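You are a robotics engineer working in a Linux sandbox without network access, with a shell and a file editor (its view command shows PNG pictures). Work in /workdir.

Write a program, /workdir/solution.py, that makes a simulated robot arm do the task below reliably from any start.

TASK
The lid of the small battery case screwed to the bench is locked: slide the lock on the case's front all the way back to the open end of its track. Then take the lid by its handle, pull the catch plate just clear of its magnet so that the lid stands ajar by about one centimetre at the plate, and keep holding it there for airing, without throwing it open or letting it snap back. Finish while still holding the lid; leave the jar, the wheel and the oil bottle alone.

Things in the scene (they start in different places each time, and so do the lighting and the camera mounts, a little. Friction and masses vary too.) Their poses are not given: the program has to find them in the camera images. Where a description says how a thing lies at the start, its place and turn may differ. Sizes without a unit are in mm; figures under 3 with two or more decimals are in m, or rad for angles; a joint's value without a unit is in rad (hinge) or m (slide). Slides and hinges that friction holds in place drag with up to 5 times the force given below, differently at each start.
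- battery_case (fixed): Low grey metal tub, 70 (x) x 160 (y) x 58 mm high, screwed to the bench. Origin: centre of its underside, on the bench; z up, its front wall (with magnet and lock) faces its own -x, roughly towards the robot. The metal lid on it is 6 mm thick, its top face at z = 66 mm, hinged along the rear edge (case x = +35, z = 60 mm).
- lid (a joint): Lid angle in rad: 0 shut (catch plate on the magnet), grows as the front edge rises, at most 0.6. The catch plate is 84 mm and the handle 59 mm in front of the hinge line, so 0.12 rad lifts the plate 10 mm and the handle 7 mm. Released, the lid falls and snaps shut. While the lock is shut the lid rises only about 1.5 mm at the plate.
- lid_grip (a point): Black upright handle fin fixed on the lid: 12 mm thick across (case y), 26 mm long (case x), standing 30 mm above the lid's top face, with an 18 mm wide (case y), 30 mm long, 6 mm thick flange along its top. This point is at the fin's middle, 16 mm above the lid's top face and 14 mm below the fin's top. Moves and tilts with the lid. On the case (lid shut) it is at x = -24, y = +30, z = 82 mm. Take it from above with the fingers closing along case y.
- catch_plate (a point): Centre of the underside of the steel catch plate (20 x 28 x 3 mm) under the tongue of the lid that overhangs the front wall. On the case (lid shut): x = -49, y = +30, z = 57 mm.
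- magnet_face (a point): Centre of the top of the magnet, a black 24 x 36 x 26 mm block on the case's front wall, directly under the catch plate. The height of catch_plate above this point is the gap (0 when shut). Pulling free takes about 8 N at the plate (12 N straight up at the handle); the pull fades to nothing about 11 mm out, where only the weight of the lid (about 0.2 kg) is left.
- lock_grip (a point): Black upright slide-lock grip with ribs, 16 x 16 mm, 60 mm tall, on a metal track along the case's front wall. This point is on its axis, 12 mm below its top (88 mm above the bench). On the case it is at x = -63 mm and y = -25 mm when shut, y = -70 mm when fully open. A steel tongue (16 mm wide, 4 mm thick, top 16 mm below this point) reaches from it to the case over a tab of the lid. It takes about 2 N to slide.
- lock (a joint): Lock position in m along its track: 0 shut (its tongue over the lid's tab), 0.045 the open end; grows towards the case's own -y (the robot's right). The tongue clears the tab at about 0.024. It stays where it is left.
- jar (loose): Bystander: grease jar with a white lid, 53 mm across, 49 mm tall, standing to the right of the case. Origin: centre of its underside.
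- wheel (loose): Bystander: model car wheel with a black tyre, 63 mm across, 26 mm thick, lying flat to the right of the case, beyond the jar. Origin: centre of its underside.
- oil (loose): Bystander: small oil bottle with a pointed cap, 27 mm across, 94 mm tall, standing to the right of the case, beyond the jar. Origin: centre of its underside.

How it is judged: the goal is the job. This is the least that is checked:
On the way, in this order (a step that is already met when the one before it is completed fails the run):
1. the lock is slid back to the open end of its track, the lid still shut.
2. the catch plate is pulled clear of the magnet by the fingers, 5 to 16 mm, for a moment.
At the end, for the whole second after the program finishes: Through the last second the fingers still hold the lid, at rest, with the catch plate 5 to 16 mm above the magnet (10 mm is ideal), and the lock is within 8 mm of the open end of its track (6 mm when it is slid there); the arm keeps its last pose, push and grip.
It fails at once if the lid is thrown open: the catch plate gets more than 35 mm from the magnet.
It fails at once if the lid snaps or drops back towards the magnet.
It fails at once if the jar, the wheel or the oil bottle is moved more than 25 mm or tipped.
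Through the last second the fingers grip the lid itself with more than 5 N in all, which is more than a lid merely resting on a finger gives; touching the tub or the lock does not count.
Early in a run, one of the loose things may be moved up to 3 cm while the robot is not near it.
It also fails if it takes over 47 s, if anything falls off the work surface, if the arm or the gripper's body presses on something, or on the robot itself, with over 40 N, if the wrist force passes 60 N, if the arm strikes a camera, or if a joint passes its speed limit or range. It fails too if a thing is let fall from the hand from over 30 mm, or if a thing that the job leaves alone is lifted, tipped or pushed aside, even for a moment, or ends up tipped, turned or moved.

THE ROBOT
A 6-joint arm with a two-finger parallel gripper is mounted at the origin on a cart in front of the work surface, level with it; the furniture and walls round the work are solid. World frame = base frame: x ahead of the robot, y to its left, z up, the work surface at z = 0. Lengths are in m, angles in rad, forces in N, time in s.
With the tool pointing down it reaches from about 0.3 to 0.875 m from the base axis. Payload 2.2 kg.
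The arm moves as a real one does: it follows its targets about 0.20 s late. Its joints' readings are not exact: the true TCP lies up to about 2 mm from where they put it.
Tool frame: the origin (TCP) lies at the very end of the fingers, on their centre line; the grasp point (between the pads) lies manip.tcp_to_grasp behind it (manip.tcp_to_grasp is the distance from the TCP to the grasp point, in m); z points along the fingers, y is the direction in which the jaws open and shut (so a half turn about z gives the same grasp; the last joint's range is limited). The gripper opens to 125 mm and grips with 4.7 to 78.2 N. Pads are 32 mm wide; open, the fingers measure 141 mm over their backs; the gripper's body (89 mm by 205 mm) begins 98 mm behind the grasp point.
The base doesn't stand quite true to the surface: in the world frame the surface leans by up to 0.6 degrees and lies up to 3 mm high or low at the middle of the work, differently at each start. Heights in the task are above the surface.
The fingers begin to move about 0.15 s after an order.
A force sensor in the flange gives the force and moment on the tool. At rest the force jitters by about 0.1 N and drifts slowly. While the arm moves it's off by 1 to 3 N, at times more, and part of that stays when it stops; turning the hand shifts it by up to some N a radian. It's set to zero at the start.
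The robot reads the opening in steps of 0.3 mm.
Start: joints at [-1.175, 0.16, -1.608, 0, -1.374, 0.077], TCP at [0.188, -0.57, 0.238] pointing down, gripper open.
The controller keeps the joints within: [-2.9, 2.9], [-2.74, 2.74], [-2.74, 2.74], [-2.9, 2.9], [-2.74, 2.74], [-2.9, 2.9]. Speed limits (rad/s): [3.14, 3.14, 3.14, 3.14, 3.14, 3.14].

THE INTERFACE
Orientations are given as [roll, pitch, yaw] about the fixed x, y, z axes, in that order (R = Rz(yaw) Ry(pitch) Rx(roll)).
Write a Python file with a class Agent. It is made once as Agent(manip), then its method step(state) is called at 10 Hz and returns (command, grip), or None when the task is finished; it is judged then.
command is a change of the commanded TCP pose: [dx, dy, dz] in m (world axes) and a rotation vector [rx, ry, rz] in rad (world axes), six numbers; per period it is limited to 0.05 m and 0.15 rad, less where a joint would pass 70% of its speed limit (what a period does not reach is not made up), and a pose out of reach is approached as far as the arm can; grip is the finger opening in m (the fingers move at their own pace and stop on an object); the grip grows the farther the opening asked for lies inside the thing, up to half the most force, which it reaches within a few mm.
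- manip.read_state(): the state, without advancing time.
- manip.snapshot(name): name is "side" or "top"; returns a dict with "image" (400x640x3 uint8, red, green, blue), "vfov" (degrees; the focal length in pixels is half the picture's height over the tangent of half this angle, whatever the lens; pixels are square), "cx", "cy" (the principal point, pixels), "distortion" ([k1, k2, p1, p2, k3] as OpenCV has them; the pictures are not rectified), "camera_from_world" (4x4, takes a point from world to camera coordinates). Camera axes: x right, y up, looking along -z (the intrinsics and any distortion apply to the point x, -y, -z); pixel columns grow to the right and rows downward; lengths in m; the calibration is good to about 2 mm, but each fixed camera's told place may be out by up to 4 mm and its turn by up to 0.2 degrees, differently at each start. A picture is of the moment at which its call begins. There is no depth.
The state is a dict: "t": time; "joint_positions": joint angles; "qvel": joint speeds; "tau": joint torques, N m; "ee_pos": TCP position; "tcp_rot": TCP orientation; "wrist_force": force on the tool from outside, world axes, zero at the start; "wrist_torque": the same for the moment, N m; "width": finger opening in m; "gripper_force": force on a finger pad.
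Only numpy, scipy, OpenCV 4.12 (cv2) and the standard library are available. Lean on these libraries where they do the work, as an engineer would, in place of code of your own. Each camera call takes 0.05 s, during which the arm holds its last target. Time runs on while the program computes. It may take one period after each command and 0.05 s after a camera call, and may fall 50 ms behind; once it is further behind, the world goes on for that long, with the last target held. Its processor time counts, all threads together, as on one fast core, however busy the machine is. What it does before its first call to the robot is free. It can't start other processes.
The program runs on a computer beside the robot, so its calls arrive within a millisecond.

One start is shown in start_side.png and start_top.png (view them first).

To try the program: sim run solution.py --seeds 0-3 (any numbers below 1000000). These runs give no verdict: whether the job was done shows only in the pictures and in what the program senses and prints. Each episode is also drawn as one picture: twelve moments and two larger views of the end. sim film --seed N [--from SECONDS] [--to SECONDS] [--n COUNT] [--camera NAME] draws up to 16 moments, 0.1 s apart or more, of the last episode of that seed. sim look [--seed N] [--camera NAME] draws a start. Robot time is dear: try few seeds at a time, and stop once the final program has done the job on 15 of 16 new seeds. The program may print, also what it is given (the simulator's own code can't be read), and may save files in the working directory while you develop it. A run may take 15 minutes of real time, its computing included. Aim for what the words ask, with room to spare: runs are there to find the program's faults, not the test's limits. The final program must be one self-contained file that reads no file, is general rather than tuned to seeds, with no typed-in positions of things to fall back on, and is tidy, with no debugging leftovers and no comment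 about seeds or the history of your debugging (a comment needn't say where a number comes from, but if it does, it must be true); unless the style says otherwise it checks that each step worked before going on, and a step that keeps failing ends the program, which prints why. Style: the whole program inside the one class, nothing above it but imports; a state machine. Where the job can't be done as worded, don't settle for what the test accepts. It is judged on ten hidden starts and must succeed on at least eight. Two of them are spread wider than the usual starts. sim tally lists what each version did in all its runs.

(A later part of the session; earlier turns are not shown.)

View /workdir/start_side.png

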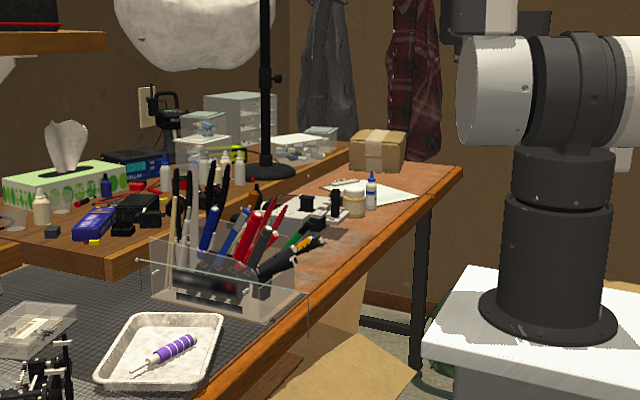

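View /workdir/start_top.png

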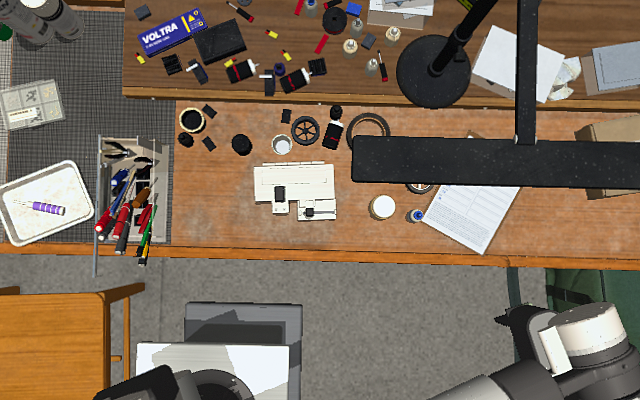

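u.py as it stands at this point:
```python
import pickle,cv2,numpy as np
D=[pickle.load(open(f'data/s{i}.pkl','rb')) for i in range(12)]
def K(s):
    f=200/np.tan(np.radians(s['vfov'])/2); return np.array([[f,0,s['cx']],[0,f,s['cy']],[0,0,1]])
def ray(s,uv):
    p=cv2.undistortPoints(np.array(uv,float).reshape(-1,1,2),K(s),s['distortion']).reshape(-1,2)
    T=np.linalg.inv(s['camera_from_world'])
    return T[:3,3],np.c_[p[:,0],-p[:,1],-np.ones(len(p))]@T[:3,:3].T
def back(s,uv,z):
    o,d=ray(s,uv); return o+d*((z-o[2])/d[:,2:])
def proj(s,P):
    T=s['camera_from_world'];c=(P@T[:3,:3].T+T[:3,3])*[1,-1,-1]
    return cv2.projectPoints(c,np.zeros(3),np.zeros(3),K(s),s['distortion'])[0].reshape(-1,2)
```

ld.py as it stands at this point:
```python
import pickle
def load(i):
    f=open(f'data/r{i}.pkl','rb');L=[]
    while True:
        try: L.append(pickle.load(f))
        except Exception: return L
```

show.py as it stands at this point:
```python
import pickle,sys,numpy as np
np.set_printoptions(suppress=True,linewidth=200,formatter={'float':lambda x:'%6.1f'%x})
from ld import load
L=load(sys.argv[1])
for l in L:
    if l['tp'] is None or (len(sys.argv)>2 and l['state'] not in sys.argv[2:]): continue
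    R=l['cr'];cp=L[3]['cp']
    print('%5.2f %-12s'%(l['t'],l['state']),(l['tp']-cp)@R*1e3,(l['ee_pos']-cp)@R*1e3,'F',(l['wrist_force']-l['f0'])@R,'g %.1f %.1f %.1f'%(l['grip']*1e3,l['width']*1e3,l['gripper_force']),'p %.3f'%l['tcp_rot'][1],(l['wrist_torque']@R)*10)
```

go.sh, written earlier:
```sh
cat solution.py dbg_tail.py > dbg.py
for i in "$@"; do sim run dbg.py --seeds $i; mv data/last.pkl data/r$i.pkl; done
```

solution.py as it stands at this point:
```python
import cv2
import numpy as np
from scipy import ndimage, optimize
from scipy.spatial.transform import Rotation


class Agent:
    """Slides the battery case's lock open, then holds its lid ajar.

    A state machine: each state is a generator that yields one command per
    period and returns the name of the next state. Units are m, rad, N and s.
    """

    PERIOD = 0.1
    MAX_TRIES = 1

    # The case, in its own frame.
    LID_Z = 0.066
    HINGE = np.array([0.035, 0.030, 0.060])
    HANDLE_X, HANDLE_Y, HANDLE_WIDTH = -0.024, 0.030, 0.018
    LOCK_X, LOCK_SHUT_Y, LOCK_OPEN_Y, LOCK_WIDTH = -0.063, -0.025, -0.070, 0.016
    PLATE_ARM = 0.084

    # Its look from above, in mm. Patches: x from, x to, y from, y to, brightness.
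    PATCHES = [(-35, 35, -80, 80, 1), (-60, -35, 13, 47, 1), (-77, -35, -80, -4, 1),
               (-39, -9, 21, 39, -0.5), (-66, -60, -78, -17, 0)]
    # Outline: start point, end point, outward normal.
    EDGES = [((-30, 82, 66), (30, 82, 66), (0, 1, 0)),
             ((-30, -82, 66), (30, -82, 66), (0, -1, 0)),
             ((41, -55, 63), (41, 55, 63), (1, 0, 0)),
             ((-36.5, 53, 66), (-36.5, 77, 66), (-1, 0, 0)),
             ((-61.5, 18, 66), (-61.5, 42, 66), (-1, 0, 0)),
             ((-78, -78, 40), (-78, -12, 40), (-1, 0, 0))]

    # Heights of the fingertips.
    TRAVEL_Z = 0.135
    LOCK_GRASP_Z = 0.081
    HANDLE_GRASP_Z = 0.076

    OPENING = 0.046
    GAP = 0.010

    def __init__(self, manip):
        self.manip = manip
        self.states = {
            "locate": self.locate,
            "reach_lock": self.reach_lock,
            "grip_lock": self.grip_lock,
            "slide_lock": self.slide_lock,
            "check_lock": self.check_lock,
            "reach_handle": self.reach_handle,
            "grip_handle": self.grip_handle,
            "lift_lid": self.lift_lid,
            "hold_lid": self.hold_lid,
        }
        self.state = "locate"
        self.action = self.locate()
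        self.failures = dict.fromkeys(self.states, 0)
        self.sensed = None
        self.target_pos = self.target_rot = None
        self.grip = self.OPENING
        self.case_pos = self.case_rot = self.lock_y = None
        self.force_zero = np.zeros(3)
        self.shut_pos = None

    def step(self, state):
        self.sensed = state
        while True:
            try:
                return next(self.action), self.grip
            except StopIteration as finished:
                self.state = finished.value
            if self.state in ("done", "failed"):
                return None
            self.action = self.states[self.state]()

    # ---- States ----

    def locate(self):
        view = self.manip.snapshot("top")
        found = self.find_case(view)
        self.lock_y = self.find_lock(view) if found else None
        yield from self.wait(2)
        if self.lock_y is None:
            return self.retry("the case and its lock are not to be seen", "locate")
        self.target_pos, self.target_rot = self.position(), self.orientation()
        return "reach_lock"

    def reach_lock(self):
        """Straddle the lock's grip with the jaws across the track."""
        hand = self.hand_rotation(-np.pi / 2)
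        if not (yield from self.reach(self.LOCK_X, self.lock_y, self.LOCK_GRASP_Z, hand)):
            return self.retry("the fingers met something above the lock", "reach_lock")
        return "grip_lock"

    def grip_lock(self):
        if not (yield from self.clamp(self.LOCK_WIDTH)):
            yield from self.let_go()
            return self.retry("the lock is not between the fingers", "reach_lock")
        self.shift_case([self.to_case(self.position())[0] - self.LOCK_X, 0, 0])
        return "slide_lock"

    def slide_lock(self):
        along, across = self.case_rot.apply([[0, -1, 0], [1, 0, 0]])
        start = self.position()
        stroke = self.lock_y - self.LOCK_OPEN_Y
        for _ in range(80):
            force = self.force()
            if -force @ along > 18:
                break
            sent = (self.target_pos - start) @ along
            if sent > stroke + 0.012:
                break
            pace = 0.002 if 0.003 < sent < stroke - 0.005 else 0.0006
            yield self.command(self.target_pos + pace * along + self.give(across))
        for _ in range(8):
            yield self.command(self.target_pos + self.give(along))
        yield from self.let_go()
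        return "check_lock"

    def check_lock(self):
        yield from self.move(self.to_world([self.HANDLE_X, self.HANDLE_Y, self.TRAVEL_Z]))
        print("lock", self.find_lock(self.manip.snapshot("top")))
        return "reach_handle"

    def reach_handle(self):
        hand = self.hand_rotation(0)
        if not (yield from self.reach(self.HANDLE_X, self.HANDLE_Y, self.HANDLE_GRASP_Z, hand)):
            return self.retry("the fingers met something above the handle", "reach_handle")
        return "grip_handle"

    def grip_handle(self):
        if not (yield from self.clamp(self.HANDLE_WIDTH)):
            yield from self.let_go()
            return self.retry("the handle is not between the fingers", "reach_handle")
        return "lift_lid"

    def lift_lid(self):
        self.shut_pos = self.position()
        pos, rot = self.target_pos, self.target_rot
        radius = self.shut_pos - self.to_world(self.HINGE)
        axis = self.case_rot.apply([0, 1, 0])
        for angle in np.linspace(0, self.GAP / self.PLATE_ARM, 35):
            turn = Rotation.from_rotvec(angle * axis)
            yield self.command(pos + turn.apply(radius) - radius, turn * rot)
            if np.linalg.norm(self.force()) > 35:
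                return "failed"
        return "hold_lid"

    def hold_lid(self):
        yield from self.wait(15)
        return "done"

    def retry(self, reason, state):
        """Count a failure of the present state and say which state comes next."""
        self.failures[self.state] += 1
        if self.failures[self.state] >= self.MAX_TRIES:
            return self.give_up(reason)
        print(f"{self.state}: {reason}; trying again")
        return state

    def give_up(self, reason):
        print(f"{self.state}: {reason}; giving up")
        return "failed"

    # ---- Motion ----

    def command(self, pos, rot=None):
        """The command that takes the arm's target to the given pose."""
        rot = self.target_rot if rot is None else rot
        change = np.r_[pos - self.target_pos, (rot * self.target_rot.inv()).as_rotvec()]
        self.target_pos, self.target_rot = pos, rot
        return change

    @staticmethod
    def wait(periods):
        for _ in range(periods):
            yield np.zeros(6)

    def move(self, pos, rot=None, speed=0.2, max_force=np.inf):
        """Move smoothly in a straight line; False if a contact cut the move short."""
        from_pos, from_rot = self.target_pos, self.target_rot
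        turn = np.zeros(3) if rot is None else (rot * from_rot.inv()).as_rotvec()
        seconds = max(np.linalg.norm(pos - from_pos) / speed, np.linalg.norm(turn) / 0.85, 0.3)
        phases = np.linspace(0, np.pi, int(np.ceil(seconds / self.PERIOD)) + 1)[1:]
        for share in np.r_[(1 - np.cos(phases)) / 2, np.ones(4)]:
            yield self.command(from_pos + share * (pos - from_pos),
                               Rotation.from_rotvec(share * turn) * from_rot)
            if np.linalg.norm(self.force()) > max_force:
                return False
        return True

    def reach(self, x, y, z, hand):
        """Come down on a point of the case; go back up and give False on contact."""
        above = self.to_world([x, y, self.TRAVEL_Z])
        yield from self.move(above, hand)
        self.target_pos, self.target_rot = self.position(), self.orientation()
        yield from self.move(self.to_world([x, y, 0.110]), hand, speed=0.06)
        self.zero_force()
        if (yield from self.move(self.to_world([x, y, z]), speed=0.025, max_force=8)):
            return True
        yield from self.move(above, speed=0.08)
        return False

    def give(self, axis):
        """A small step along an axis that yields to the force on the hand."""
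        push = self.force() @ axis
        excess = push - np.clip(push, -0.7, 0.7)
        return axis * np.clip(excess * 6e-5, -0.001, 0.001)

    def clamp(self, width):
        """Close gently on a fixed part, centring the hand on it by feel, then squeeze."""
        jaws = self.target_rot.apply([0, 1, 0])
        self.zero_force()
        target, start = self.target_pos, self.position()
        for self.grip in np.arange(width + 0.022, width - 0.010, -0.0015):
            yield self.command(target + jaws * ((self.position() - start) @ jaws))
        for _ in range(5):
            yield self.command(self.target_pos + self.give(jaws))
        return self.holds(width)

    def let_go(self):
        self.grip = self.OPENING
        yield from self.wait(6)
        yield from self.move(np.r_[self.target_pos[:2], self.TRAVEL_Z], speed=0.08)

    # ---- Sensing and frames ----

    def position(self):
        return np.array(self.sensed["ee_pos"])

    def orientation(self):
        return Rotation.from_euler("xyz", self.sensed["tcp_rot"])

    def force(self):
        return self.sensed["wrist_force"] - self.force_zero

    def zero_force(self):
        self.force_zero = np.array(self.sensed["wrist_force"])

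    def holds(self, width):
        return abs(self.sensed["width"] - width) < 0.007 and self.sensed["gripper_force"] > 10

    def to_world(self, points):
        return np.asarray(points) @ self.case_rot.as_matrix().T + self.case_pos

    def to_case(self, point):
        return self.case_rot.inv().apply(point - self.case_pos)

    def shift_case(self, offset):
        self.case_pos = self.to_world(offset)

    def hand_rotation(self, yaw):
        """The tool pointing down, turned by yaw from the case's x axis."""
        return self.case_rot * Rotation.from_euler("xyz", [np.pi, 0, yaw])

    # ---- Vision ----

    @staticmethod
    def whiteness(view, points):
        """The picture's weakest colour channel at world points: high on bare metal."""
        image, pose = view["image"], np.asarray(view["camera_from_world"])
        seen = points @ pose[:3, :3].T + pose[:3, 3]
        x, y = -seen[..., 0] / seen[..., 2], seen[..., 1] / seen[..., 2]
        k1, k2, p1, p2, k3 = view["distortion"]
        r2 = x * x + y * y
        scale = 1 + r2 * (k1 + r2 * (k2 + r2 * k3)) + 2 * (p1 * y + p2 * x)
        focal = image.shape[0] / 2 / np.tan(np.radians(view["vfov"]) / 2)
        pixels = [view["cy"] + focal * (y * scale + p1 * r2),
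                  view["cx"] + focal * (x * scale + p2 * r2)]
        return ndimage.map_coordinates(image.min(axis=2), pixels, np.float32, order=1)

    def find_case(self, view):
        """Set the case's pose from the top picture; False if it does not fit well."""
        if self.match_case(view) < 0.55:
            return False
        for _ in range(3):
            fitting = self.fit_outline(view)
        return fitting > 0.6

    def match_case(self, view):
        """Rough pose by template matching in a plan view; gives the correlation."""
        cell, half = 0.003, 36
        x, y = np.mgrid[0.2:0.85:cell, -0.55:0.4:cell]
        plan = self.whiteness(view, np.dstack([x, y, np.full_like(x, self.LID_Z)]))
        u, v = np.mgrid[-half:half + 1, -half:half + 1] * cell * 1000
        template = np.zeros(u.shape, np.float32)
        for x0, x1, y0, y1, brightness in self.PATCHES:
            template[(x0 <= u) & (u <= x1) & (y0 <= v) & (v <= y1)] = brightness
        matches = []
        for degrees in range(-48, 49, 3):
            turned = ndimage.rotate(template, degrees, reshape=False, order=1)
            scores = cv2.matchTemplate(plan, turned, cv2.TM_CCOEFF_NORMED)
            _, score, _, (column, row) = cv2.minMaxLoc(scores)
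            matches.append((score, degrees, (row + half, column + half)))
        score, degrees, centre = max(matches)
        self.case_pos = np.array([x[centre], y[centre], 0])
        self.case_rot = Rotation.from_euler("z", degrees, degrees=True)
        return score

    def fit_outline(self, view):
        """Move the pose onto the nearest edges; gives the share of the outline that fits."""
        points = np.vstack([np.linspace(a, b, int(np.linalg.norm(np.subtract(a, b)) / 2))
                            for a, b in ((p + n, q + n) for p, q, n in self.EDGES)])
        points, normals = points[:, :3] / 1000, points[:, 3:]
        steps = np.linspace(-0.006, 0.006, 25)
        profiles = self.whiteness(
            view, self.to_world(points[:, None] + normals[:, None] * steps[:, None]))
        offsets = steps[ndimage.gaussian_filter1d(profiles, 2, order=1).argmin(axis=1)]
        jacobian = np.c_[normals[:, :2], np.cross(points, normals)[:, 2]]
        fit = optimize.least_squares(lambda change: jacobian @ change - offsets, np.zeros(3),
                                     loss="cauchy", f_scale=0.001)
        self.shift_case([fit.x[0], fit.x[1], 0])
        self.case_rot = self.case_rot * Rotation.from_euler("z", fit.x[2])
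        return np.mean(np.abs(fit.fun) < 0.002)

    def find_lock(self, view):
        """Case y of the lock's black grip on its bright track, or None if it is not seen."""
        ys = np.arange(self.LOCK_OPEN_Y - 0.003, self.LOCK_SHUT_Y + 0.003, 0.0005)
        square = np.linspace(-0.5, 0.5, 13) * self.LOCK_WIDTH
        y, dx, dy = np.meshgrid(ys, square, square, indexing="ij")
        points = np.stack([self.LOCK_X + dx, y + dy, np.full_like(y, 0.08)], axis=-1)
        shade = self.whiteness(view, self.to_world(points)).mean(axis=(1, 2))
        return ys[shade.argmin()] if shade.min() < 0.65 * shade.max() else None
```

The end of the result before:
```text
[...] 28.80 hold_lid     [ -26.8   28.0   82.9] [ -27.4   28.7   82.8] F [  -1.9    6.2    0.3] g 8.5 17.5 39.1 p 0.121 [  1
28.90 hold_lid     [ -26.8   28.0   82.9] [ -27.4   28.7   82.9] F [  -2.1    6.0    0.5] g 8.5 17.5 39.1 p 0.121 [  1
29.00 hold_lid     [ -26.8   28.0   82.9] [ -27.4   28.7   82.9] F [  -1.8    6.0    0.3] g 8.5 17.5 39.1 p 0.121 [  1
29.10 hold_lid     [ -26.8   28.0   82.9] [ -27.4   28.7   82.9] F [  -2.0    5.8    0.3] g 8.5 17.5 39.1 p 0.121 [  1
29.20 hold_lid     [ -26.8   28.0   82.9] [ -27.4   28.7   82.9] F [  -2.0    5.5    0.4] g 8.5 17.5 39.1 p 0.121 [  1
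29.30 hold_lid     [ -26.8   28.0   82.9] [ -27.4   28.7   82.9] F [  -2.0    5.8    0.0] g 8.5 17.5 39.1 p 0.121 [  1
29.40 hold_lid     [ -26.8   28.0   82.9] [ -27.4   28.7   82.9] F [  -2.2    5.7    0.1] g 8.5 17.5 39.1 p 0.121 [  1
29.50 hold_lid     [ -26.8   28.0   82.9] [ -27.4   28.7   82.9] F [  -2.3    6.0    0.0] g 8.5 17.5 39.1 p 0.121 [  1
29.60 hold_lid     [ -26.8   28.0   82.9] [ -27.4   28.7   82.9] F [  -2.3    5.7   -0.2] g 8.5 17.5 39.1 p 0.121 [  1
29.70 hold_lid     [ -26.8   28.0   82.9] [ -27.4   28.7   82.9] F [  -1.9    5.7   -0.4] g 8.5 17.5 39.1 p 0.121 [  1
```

```bash
cd /workdir; cat > pv.py <<'E'
import sys
from u import *
from ld import load
rows=[]
for i in sys.argv[1:]:
    L=load(i);Ps=[l for l in L if 'pics' in l];cp,R=L[0]['cp'],L[0]['cr'];T=[]
    for l,n,w in ((Ps[1],'top',56),(Ps[-2],'side',32),(Ps[-1],'side',32),(Ps[-1],'top',56)):
        s=l['pics'][n];u,v=proj(s,(cp+R@[-.04,0 if n=='top' else .03,.066])[None])[0].astype(int)
        T.append(cv2.resize(s['image'][v-w:v+w,u-w:u+w,::-1],(448,448),interpolation=cv2.INTER_CUBIC))
    rows.append(np.hstack(T))
cv2.imwrite('z.png',np.vstack(rows))
E
python3 pv.py 0; python3 show.py 0 lift_lid hold_lid | cut -c1-6,44-150 | awk 'NR%3==1'
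```

View /workdir/z.png

View /workdir/pics/film_15_0.png

```text
24.70  -29.1   28.8   76.0] F [  -0.2   -1.6    0.6] g 8.5 17.5 39.1 p -0.000 [  -3.7    2.6   -2.8]
25.10  -29.1   28.8   75.9] F [  -1.5    0.7    5.6] g 8.5 17.5 39.1 p 0.001 [   1.9    4.9   -2.5]
25.40  -29.3   28.8   76.0] F [  -1.3    1.7    2.8] g 8.5 17.5 39.1 p 0.011 [   4.4    2.4   -2.6]
25.70  -29.4   28.8   76.2] F [  -1.4    3.0   -1.6] g 8.5 17.5 39.1 p 0.022 [   8.2   -0.8   -2.7]
26.00  -29.1   28.7   77.3] F [  -0.9    4.5   -3.5] g 8.5 17.5 39.1 p 0.033 [  11.2    0.3   -2.5]
26.30  -28.9   28.7   78.0] F [  -1.0    5.2   -4.6] g 8.5 17.5 39.1 p 0.043 [  13.2    1.6   -2.9]
26.60  -28.7   28.7   78.7] F [  -1.9    4.8   -3.7] g 8.5 17.5 39.1 p 0.054 [  13.5    2.1   -3.0]
26.90  -28.5   28.7   79.3] F [  -2.2    4.7   -2.9] g 8.5 17.5 39.1 p 0.065 [  13.5    2.1   -3.1]
27.20  -28.4   28.7   80.0] F [  -1.9    5.5   -2.4] g 8.5 17.5 39.1 p 0.075 [  13.9    2.6   -3.3]
27.50  -28.1   28.7   80.7] F [  -1.3    6.1   -1.8] g 8.5 17.5 39.1 p 0.086 [  13.9    3.2   -3.4]
27.80  -27.9   28.7   81.3] F [  -2.3    5.8   -0.8] g 8.5 17.5 39.1 p 0.097 [  14.0    3.8   -3.5]
28.10  -27.7   28.7   82.0] F [  -2.2    5.8   -0.3] g 8.5 17.5 39.1 p 0.107 [  14.2    4.2   -3.8]
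28.40  -27.5   28.7   82.6] F [  -2.2    6.0    0.3] g 8.5 17.5 39.1 p 0.118 [  14.1    4.7   -3.9]
28.70  -27.4   28.7   82.8] F [  -1.8    6.0    0.0] g 8.5 17.5 39.1 p 0.121 [  14.3    4.5   -3.8]
29.00  -27.4   28.7   82.9] F [  -1.8    6.0    0.3] g 8.5 17.5 39.1 p 0.121 [  14.1    4.5   -3.9]
29.30  -27.4   28.7   82.9] F [  -2.0    5.8    0.0] g 8.5 17.5 39.1 p 0.121 [  14.0    4.7   -4.0]
29.60  -27.4   28.7   82.9] F [  -2.3    5.7   -0.2] g 8.5 17.5 39.1 p 0.121 [  14.0    5.0   -3.7]
```

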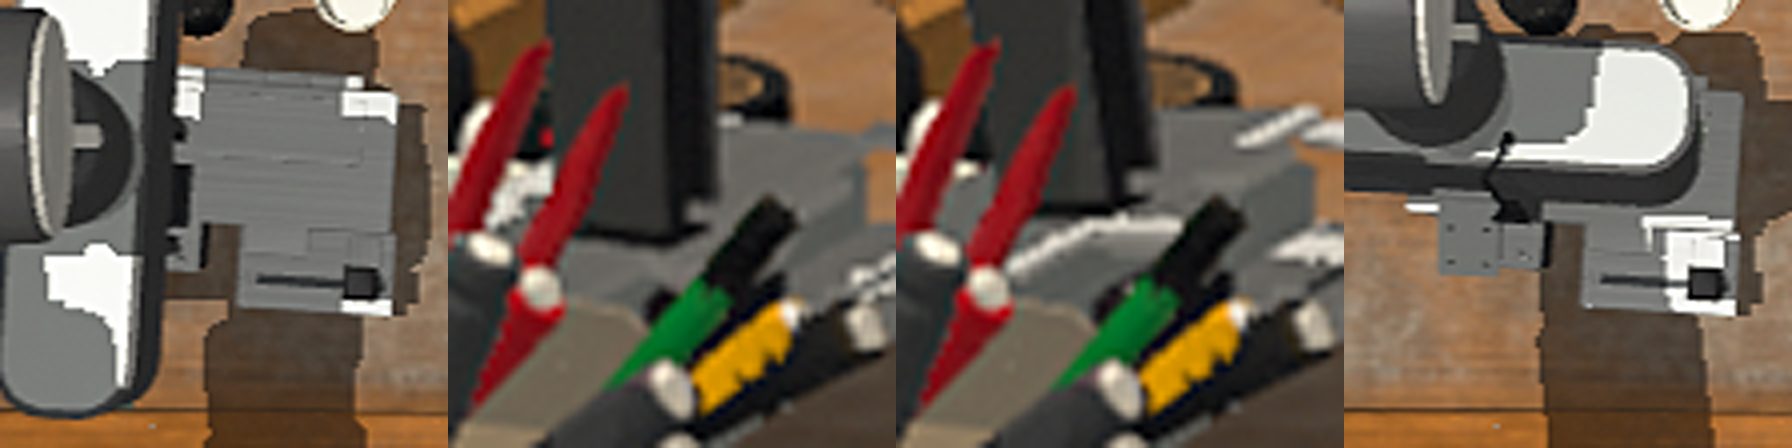

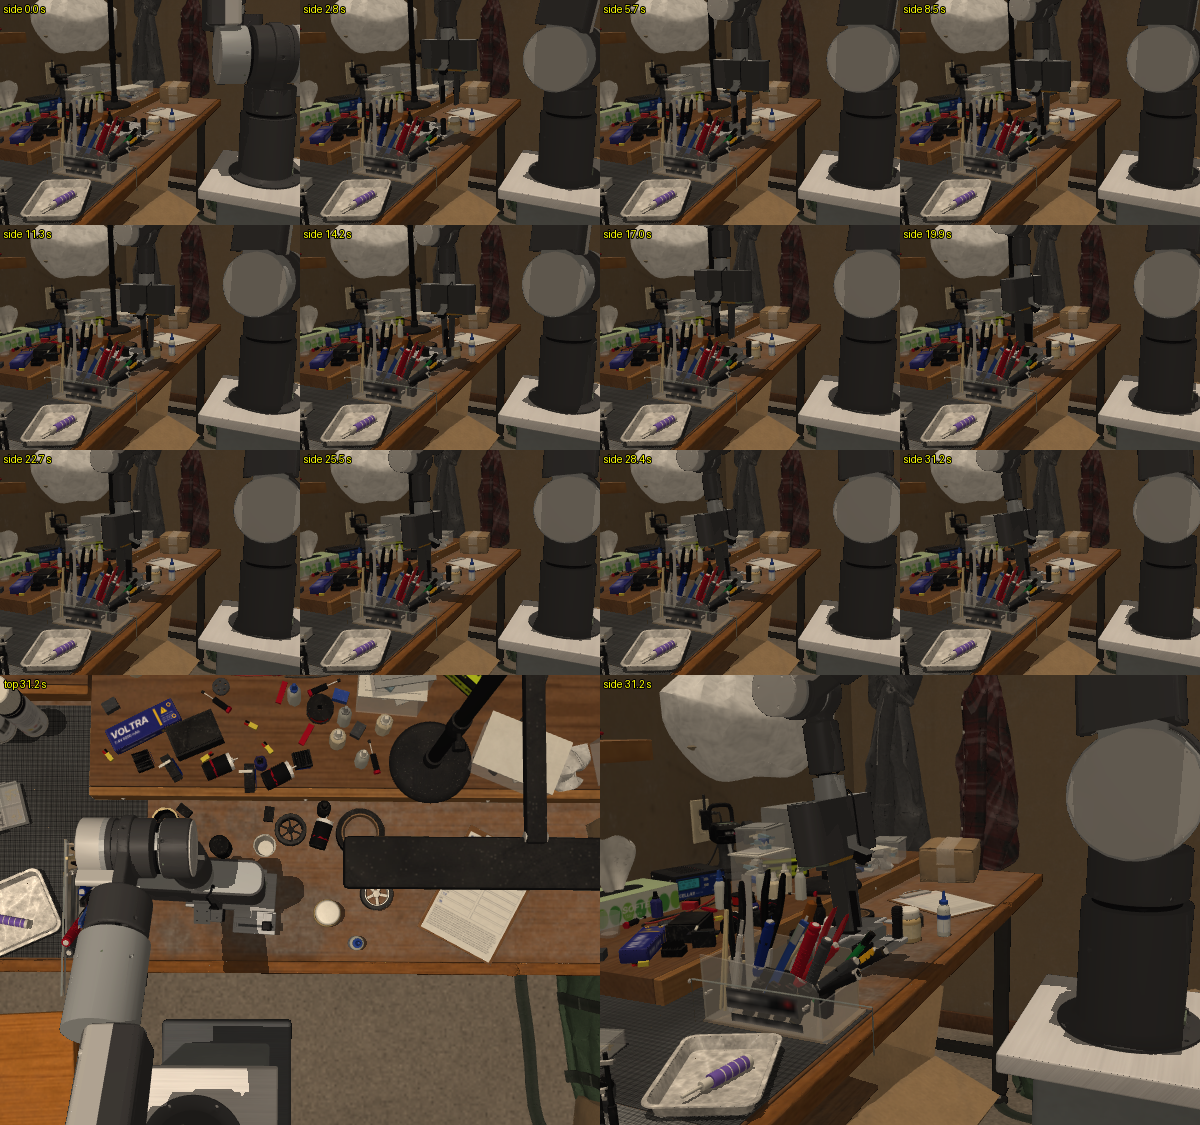

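```bash
cd /workdir; python3 - <<'E'
t=open('solution.py').read()
t=t.replace("MAX_TRIES = 1","MAX_TRIES = 3")
a=t.index("    # Heights of the fingertips.");b=t.index("    # ---- Vision ----")
t=t[:a]+'''    # Heights of the fingertips.
    TRAVEL_Z = 0.135
    HOVER_Z = 0.110
    LOCK_GRASP_Z = 0.081
    HANDLE_GRASP_Z = 0.079

    OPENING = 0.050
    GAP, GAP_TOLERANCE = 0.010, 0.002
    LID_STEP = 0.0035

    # Forces: a bump on the way down, the lock's end stop, a lid that will not come.
    BUMP_FORCE = 8
    STOP_FORCE = 17
    STUCK_FORCE = 28

    def __init__(self, manip):
        self.manip = manip
        self.states = {
            "locate": self.locate,
            "reach_lock": self.reach_lock,
            "grip_lock": self.grip_lock,
            "slide_lock": self.slide_lock,
            "inspect_lock": self.inspect_lock,
            "reach_handle": self.reach_handle,
            "grip_handle": self.grip_handle,
            "lift_lid": self.lift_lid,
            "hold_lid": self.hold_lid,
        }
        self.state = "locate"
        self.action = self.locate()
        self.failures = dict.fromkeys(self.states, 0)
        self.sensed = None
        self.force_zero = np.zeros(3)
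        self.target_pos = self.target_rot = None
        self.grip = self.OPENING
        # The case as the camera sees it, and how far from there the fingers feel it.
        self.case_pos = self.case_rot = self.lock_y = None
        self.felt_shift = np.zeros(3)
        # The hand on the shut lid, and the lid angles commanded and wanted.
        self.shut_pos = self.shut_rot = None
        self.lid_angle = 0.0
        self.lid_goal = self.GAP / self.PLATE_ARM

    def step(self, state):
        self.sensed = state
        while self.state not in ("done", "failed"):
            try:
                return next(self.action), self.grip
            except StopIteration as finished:
                self.state = finished.value
            if self.state in self.states:
                self.action = self.states[self.state]()
        return None

    # ---- States ----

    def locate(self):
        """Find the case and its lock while the arm is still out of the picture."""
        view = self.manip.snapshot("top")
        self.lock_y = self.find_lock(view) if self.find_case(view) else None
        yield from self.wait(2)
        if self.lock_y is None:
            return self.retry("the case and its lock are not to be seen", "locate")
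        self.reset_target()
        return "reach_lock"

    def reach_lock(self):
        """Straddle the lock's grip with the jaws across the track."""
        if not (yield from self.reach(self.LOCK_X, self.lock_y, self.LOCK_GRASP_Z, -np.pi / 2)):
            return self.retry("the fingers met something above the lock", "inspect_lock")
        return "grip_lock"

    def grip_lock(self):
        """Take the lock, which also tells where the case really is along its x axis."""
        if not (yield from self.clamp(self.LOCK_WIDTH)):
            yield from self.let_go()
            return self.retry("the lock is not between the fingers", "inspect_lock")
        self.felt_shift[0] = self.to_case(self.position())[0] - self.LOCK_X
        return "slide_lock"

    def slide_lock(self):
        """Slide until the end stop is felt, and check that it came after the full stroke."""
        along, across, up = self.case_rot.apply([[0, -1, 0], [1, 0, 0], [0, 0, 1]])
        start = self.position()
        stroke = self.lock_y - self.LOCK_OPEN_Y
        sent, stopped = 0.0, False
        while not stopped and sent < stroke + 0.016:
            pace = 0.002 if 0.002 < sent < stroke - 0.003 else 0.0006
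            sent += pace
            yield self.command(self.target_pos + pace * along
                               + self.give(across) + self.give(up, compliance=1e-5))
            stopped = -self.force() @ along > self.STOP_FORCE
        travel = (self.position() - start) @ along
        for _ in range(7):
            yield self.command(self.target_pos + self.give(along))
        yield from self.let_go()
        if not stopped or abs(travel - stroke) > 0.004:
            return self.retry("the end stop was not felt where it should be", "inspect_lock")
        return "reach_handle"

    def inspect_lock(self):
        """After a failure, move the hand aside and see where the lock stands."""
        yield from self.move(self.to_arm([self.LOCK_X, self.HANDLE_Y + 0.02, self.TRAVEL_Z]))
        self.lock_y = self.find_lock(self.manip.snapshot("top"))
        if self.lock_y is None:
            return self.retry("the lock is not to be seen", "inspect_lock")
        return "reach_handle" if self.lock_y < self.LOCK_OPEN_Y + 0.003 else "reach_lock"

    def reach_handle(self):
        """Straddle the handle with the jaws along the case's y axis."""
        if not (yield from self.reach(self.HANDLE_X, self.HANDLE_Y, self.HANDLE_GRASP_Z, 0)):
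            return self.retry("the fingers met something above the handle", "reach_handle")
        return "grip_handle"

    def grip_handle(self):
        """Take the handle and note the hand's pose with the lid shut."""
        if not (yield from self.clamp(self.HANDLE_WIDTH)):
            yield from self.let_go()
            return self.retry("the handle is not between the fingers", "reach_handle")
        self.shut_pos, self.shut_rot = self.position(), self.target_rot
        return "lift_lid"

    def lift_lid(self):
        """Turn the hand slowly about the hinge; ease off and let go if the lid stays shut."""
        while self.lid_angle < self.lid_goal:
            yield self.turn_lid(min(self.lid_angle + self.LID_STEP, self.lid_goal))
            if not self.holds(self.HANDLE_WIDTH):
                return self.give_up("the handle slipped out of the fingers")
            if np.linalg.norm(self.force()) > self.STUCK_FORCE:
                if self.gap() > self.GAP / 2:
                    return self.give_up("the hand is blocked with the lid part open")
                while self.lid_angle > 0:
                    yield self.turn_lid(max(self.lid_angle - 3 * self.LID_STEP, 0))
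                yield from self.let_go()
                return self.retry("the lid does not come free", "inspect_lock")
        return "hold_lid"

    def hold_lid(self):
        """Let the arm come to rest, then check the grip and the gap."""
        yield from self.wait(15)
        if not self.holds(self.HANDLE_WIDTH):
            return self.give_up("the handle slipped out of the fingers")
        gap = self.gap()
        if gap < self.GAP - self.GAP_TOLERANCE:
            self.lid_goal += (self.GAP - gap) / self.PLATE_ARM
            return self.retry("the lid is not open far enough", "lift_lid")
        if gap > self.GAP + self.GAP_TOLERANCE:
            return self.give_up(f"the lid stands {gap * 1000:.1f} mm open, wider than intended")
        print(f"holding the lid about {gap * 1000:.1f} mm ajar")
        return "done"

    def retry(self, reason, state):
        """Count a failure of the present state and say which state comes next."""
        self.failures[self.state] += 1
        if self.failures[self.state] >= self.MAX_TRIES:
            return self.give_up(reason)
        print(f"{self.state}: {reason}; trying again")
        return state

    def give_up(self, reason):
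        print(f"{self.state}: {reason}; giving up")
        return "failed"

    # ---- Motion ----

    def reset_target(self):
        """Take the pose of the arm, free and at rest, to be its commanded pose."""
        self.target_pos = self.position()
        self.target_rot = Rotation.from_euler("xyz", self.sensed["tcp_rot"])

    def command(self, pos, rot=None):
        """The command that takes the arm's target to the given pose."""
        rot = self.target_rot if rot is None else rot
        change = np.r_[pos - self.target_pos, (rot * self.target_rot.inv()).as_rotvec()]
        self.target_pos, self.target_rot = pos, rot
        return change

    @staticmethod
    def wait(periods):
        for _ in range(periods):
            yield np.zeros(6)

    def move(self, pos, rot=None, speed=0.2, max_force=np.inf):
        """Move smoothly in a straight line and settle; False if a contact cut it short."""
        from_pos, from_rot = self.target_pos, self.target_rot
        turn = np.zeros(3) if rot is None else (rot * from_rot.inv()).as_rotvec()
        seconds = max(np.linalg.norm(pos - from_pos) / speed, np.linalg.norm(turn) / 0.85, 0.3)
        phases = np.linspace(0, np.pi, int(np.ceil(seconds / self.PERIOD)) + 1)[1:]
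        for share in np.r_[(1 - np.cos(phases)) / 2, np.ones(4)]:
            yield self.command(from_pos + share * (pos - from_pos),
                               Rotation.from_rotvec(share * turn) * from_rot)
            if np.linalg.norm(self.force()) > max_force:
                return False
        return True

    def reach(self, x, y, z, yaw):
        """Come down on a point of the case; go back up and give False on contact."""
        hand = self.case_rot * Rotation.from_euler("xyz", [np.pi, 0, yaw])
        above = self.to_arm([x, y, self.TRAVEL_Z])
        yield from self.move(above, hand)
        self.reset_target()
        yield from self.move(self.to_arm([x, y, self.HOVER_Z]), hand, speed=0.06)
        self.zero_force()
        if (yield from self.move(self.to_arm([x, y, z]), speed=0.02, max_force=self.BUMP_FORCE)):
            return True
        yield self.command(self.position() + [0, 0, 0.003])
        yield from self.move(above, speed=0.08)
        return False

    def give(self, axis, compliance=6e-5):
        """A small step along an axis that yields to the force on the hand."""
        push = self.force() @ axis
        excess = push - np.clip(push, -0.7, 0.7)
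        return axis * np.clip(excess * compliance, -0.001, 0.001)

    def clamp(self, width):
        """Close slowly on a fixed part, letting it centre the hand; True if it is held."""
        jaws = self.target_rot.apply([0, 1, 0])
        self.zero_force()
        target, start = self.target_pos, self.position()
        for opening in np.arange(width + 0.022, width - 0.010, -0.0015):
            self.grip = opening
            yield self.command(target + jaws * ((self.position() - start) @ jaws))
        for _ in range(5):
            yield self.command(self.target_pos + self.give(jaws, compliance=3e-5))
        return self.holds(width)

    def let_go(self):
        self.grip = self.OPENING
        yield from self.wait(5)
        yield from self.move(np.r_[self.target_pos[:2], self.TRAVEL_Z], speed=0.08)

    def turn_lid(self, angle):
        """The command that carries the hand, and the lid in it, to an angle about the hinge."""
        axis = self.case_rot.apply([0, 1, 0])
        radius = self.shut_pos - self.to_arm(self.HINGE)
        before, after = (Rotation.from_rotvec(a * axis) for a in (self.lid_angle, angle))
        self.lid_angle = angle
        shift = after.apply(radius) - before.apply(radius) + self.give(axis, compliance=2e-5)
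        return self.command(self.target_pos + shift, after * self.shut_rot)

    # ---- Sensing and frames ----

    def position(self):
        return np.array(self.sensed["ee_pos"])

    def force(self):
        return self.sensed["wrist_force"] - self.force_zero

    def zero_force(self):
        self.force_zero = np.array(self.sensed["wrist_force"])

    def holds(self, width):
        return abs(self.sensed["width"] - width) < 0.007 and self.sensed["gripper_force"] > 10

    def gap(self):
        """The catch plate's height over the magnet, from the hand's swing about the hinge."""
        shut, now = (self.to_case(point) - self.felt_shift - self.HINGE
                     for point in (self.shut_pos, self.position()))
        return self.PLATE_ARM * (np.arctan2(now[2], -now[0]) - np.arctan2(shut[2], -shut[0]))

    def to_world(self, points):
        return np.asarray(points) @ self.case_rot.as_matrix().T + self.case_pos

    def to_arm(self, point):
        """A point of the case in the world, corrected by what the fingers have felt."""
        return self.to_world(point + self.felt_shift)

    def to_case(self, point):
        return self.case_rot.inv().apply(point - self.case_pos)

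'''+t[b:]
t=t.replace("self.shift_case([fit.x[0], fit.x[1], 0])","self.case_pos = self.to_world([fit.x[0], fit.x[1], 0])")
a=t.index("        points = np.vstack([np.linspace(a, b");b=t.index("        steps = np.linspace(-0.006")
t=t[:a]+'''        starts, ends, outward = np.array(self.EDGES).transpose(1, 0, 2)
        counts = (np.linalg.norm(ends - starts, axis=1) / 2).astype(int)
        points = np.vstack([np.linspace(*edge) for edge in zip(starts, ends, counts)]) / 1000
        normals = np.repeat(outward, counts, axis=0)
'''+t[b:]
open('solution.py','w').write(t)
E
cat > summ.py <<'E'
import sys,numpy as np
from ld import load
np.set_printoptions(suppress=True,precision=1,linewidth=200)
for i in sys.argv[1:]:
    L=load(i);R=L[0]['cr'];print(i,'case',L[0]['cp'][:2]*1e3,'yaw %.2f'%np.arctan2(R[1,0],R[0,0]),end=' ')
    S=[l for l in L if l['state']=='slide_lock' and l['gripper_force']>10]
    if S: print('stroke %.1f travel %.1f dx %.1f drag %.1f'%((L[0]['lock_y']+.07)*1e3,max(-((l['ee_pos']-S[0]['ee_pos'])@R)[1] for l in S)*1e3,((S[0]['ee_pos']-L[0]['cp'])@R)[0]*1e3+63,np.mean([((l['wrist_force']-l['f0'])@R)[1] for l in S[12:20]])),end=' ')
    for s in('grip_lock','slide_lock','grip_handle','lift_lid','hold_lid'):
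        F=[(l['wrist_force']-l['f0'])@R for l in L if l['state']==s]
        if F: print(s[:6],np.abs(F).max(0),end=' ')
    z=np.array([l['ee_pos'][2] for l in L if l['state'] in('lift_lid','hold_lid')])*1e3
    if len(z): print('back %.2f w %.1f'%((np.maximum.accumulate(z)-z).max(),L[-1]['width']*1e3))
E
cat > vt.py <<'E'
from u import *
from ld import load
from solution import Agent
import time
a=Agent(None)
for d in D:
    s=dict(d['top']);t=time.process_time();sc=a.match_case(s);f=[a.fit_outline(s) for _ in range(3)][-1];ly=a.find_lock(s);p0=a.case_pos.copy();r0=a.case_rot
    print('%.2f %.2f %.4f %.2fs'%(sc,f,ly,time.process_time()-t),end=' | ')
    for cut in(-.06,-.035):
        u,v=proj(s,(p0+r0.apply([-.04,cut,.066]))[None])[0].astype(int);s2=dict(s,image=s['image'].copy());s2['image'][v-47:v,u:]=35
        sc=a.match_case(s2);f=[a.fit_outline(s2) for _ in range(3)][-1]
        print('%.2f %.2f'%(sc,f),((a.case_pos-p0)[:2]*1e3).round(1),'%.3f'%(a.case_rot*r0.inv()).magnitude(),round(a.find_lock(s2) or 9,4),end=' | ')
    print()
L=[l for l in load(0) if 'pics' in l];a.find_case(L[0]['pics']['top']);print([a.find_lock(l['pics']['top']) for l in L])
E
python3 vt.py; bash go.sh 5 9 10; python3 summ.py 5 9 10; python3 pv.py 5 9 10
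```

View /workdir/z.png

```text
0.85 1.00 -0.0300 0.12s | 0.72 0.82 [0.  0.4] 0.000 -0.0305 | 0.60 0.75 [-0.   0.4] 0.000 -0.0305 | 
0.83 1.00 -0.0265 0.12s | 0.77 0.83 [ 0.  -0.1] 0.000 -0.026 | 0.62 0.80 [ 0.  -0.1] 0.001 -0.0265 | 
0.83 1.00 -0.0375 0.10s | 0.69 0.81 [-0. -0.] 0.000 -0.0375 | 0.56 0.74 [-0. -0.] 0.000 -0.0375 | 
0.85 1.00 -0.0285 0.11s | 0.72 0.80 [ 0.  -0.3] 0.001 -0.028 | 0.58 0.75 [ 0.  -0.3] 0.000 -0.028 | 
0.85 1.00 -0.0370 0.11s | 0.70 0.81 [-0.  0.] 0.000 -0.037 | 0.58 0.74 [-0. -0.] 0.001 -0.037 | 
0.86 1.00 -0.0315 0.10s | 0.73 0.82 [ 0. -0.] 0.000 -0.0315 | 0.59 0.75 [ 0. -0.] 0.001 -0.031 | 
0.86 1.00 -0.0260 0.11s | 0.71 0.82 [0.  0.3] 0.000 -0.0265 | 0.57 0.75 [-0.1  0.3] 0.000 -0.0265 | 
0.85 1.00 -0.0370 0.11s | 0.70 0.81 [0.  0.2] 0.000 -0.0375 | 0.57 0.74 [0.  0.2] 0.000 -0.0375 | 
0.85 1.00 -0.0295 0.10s | 0.77 0.83 [-0.   0.1] 0.000 -0.0295 | 0.62 0.78 [-0.   0.1] 0.000 -0.0295 | 
0.83 1.00 -0.0285 0.10s | 0.75 0.83 [ 0.  -0.3] 0.000 -0.028 | 0.60 0.78 [ 0.  -0.4] 0.001 -0.028 | 
0.85 1.00 -0.0260 0.13s | 0.69 0.81 [-0.  -0.2] 0.000 -0.026 | 0.55 0.74 [-0.  -0.2] 0.000 -0.026 | 
0.83 1.00 -0.0340 0.10s | 0.70 0.80 [-0.  -0.4] 0.000 -0.0335 | 0.59 0.73 [-0.  -0.3] 0.000 -0.0335 | 
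[np.float64(-0.02999999999999997), np.float64(-0.07050000000000001), np.float64(-0.07050000000000001), np.float64(-0.07100000000000001)]
seed 5: ran (30.35 s)
  peaks (forces smoothed over 0.04 s; joint_speed as a share of its limit): {'wrist_N': 19.11, 'joint_speed': 0.35}
  printed:
    holding the lid about 10.0 mm ajar
    end done 28.95
seed 5 drawn, picture: /workdir/pics/film_16_5.png
1 run
seed 9: ran (29.25 s)
  peaks (forces smoothed over 0.04 s; joint_speed as a share of its limit): {'wrist_N': 21.18, 'joint_speed': 0.35}
  printed:
    holding the lid about 10.1 mm ajar
    end done 27.85
seed 9 drawn, picture: /workdir/pics/film_17_9.png
1 run
seed 10: ran (29.45 s)
  peaks (forces smoothed over 0.04 s; joint_speed as a share of its limit): {'wrist_N': 19.6, 'joint_speed': 0.35}
  printed:
    holding the lid about 10.0 mm ajar
    end done 28.05
seed 10 drawn, picture: /workdir/pics/film_18_10.png
1 run
5 case [485.6  -3.4] yaw -0.07 stroke 38.5 travel 41.1 dx -1.4 drag 6.5 grip_l [2.6 0.5 2.3] slide_ [ 1.9 18.4  3.7] grip_h [0.5 0.7 0.4] lift_l [2.9 1.7 8.1] hold_l [4.1 1.  3.5] back 0.05 w 17.8
9 case [ 511.7 -143.7] yaw 0.09 stroke 41.5 travel 42.1 dx -6.9 drag 4.7 grip_l [5.5 2.1 6.9] slide_ [ 1.8 18.  10.8] grip_h [0.4 1.6 1.3] lift_l [1.  2.1 7.7] hold_l [0.8 2.3 4.1] back 0.04 w 17.8
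10 case [ 495.6 -157. ] yaw -0.11 stroke 44.0 travel 44.1 dx -1.9 drag 7.1 grip_l [3.7 0.8 3.3] slide_ [ 1.2 19.2  5.8] grip_h [1.  4.6 2.2] lift_l [3.1 2.4 5.6] hold_l [4.  0.6 1.3] back 0.02 w 17.8
```

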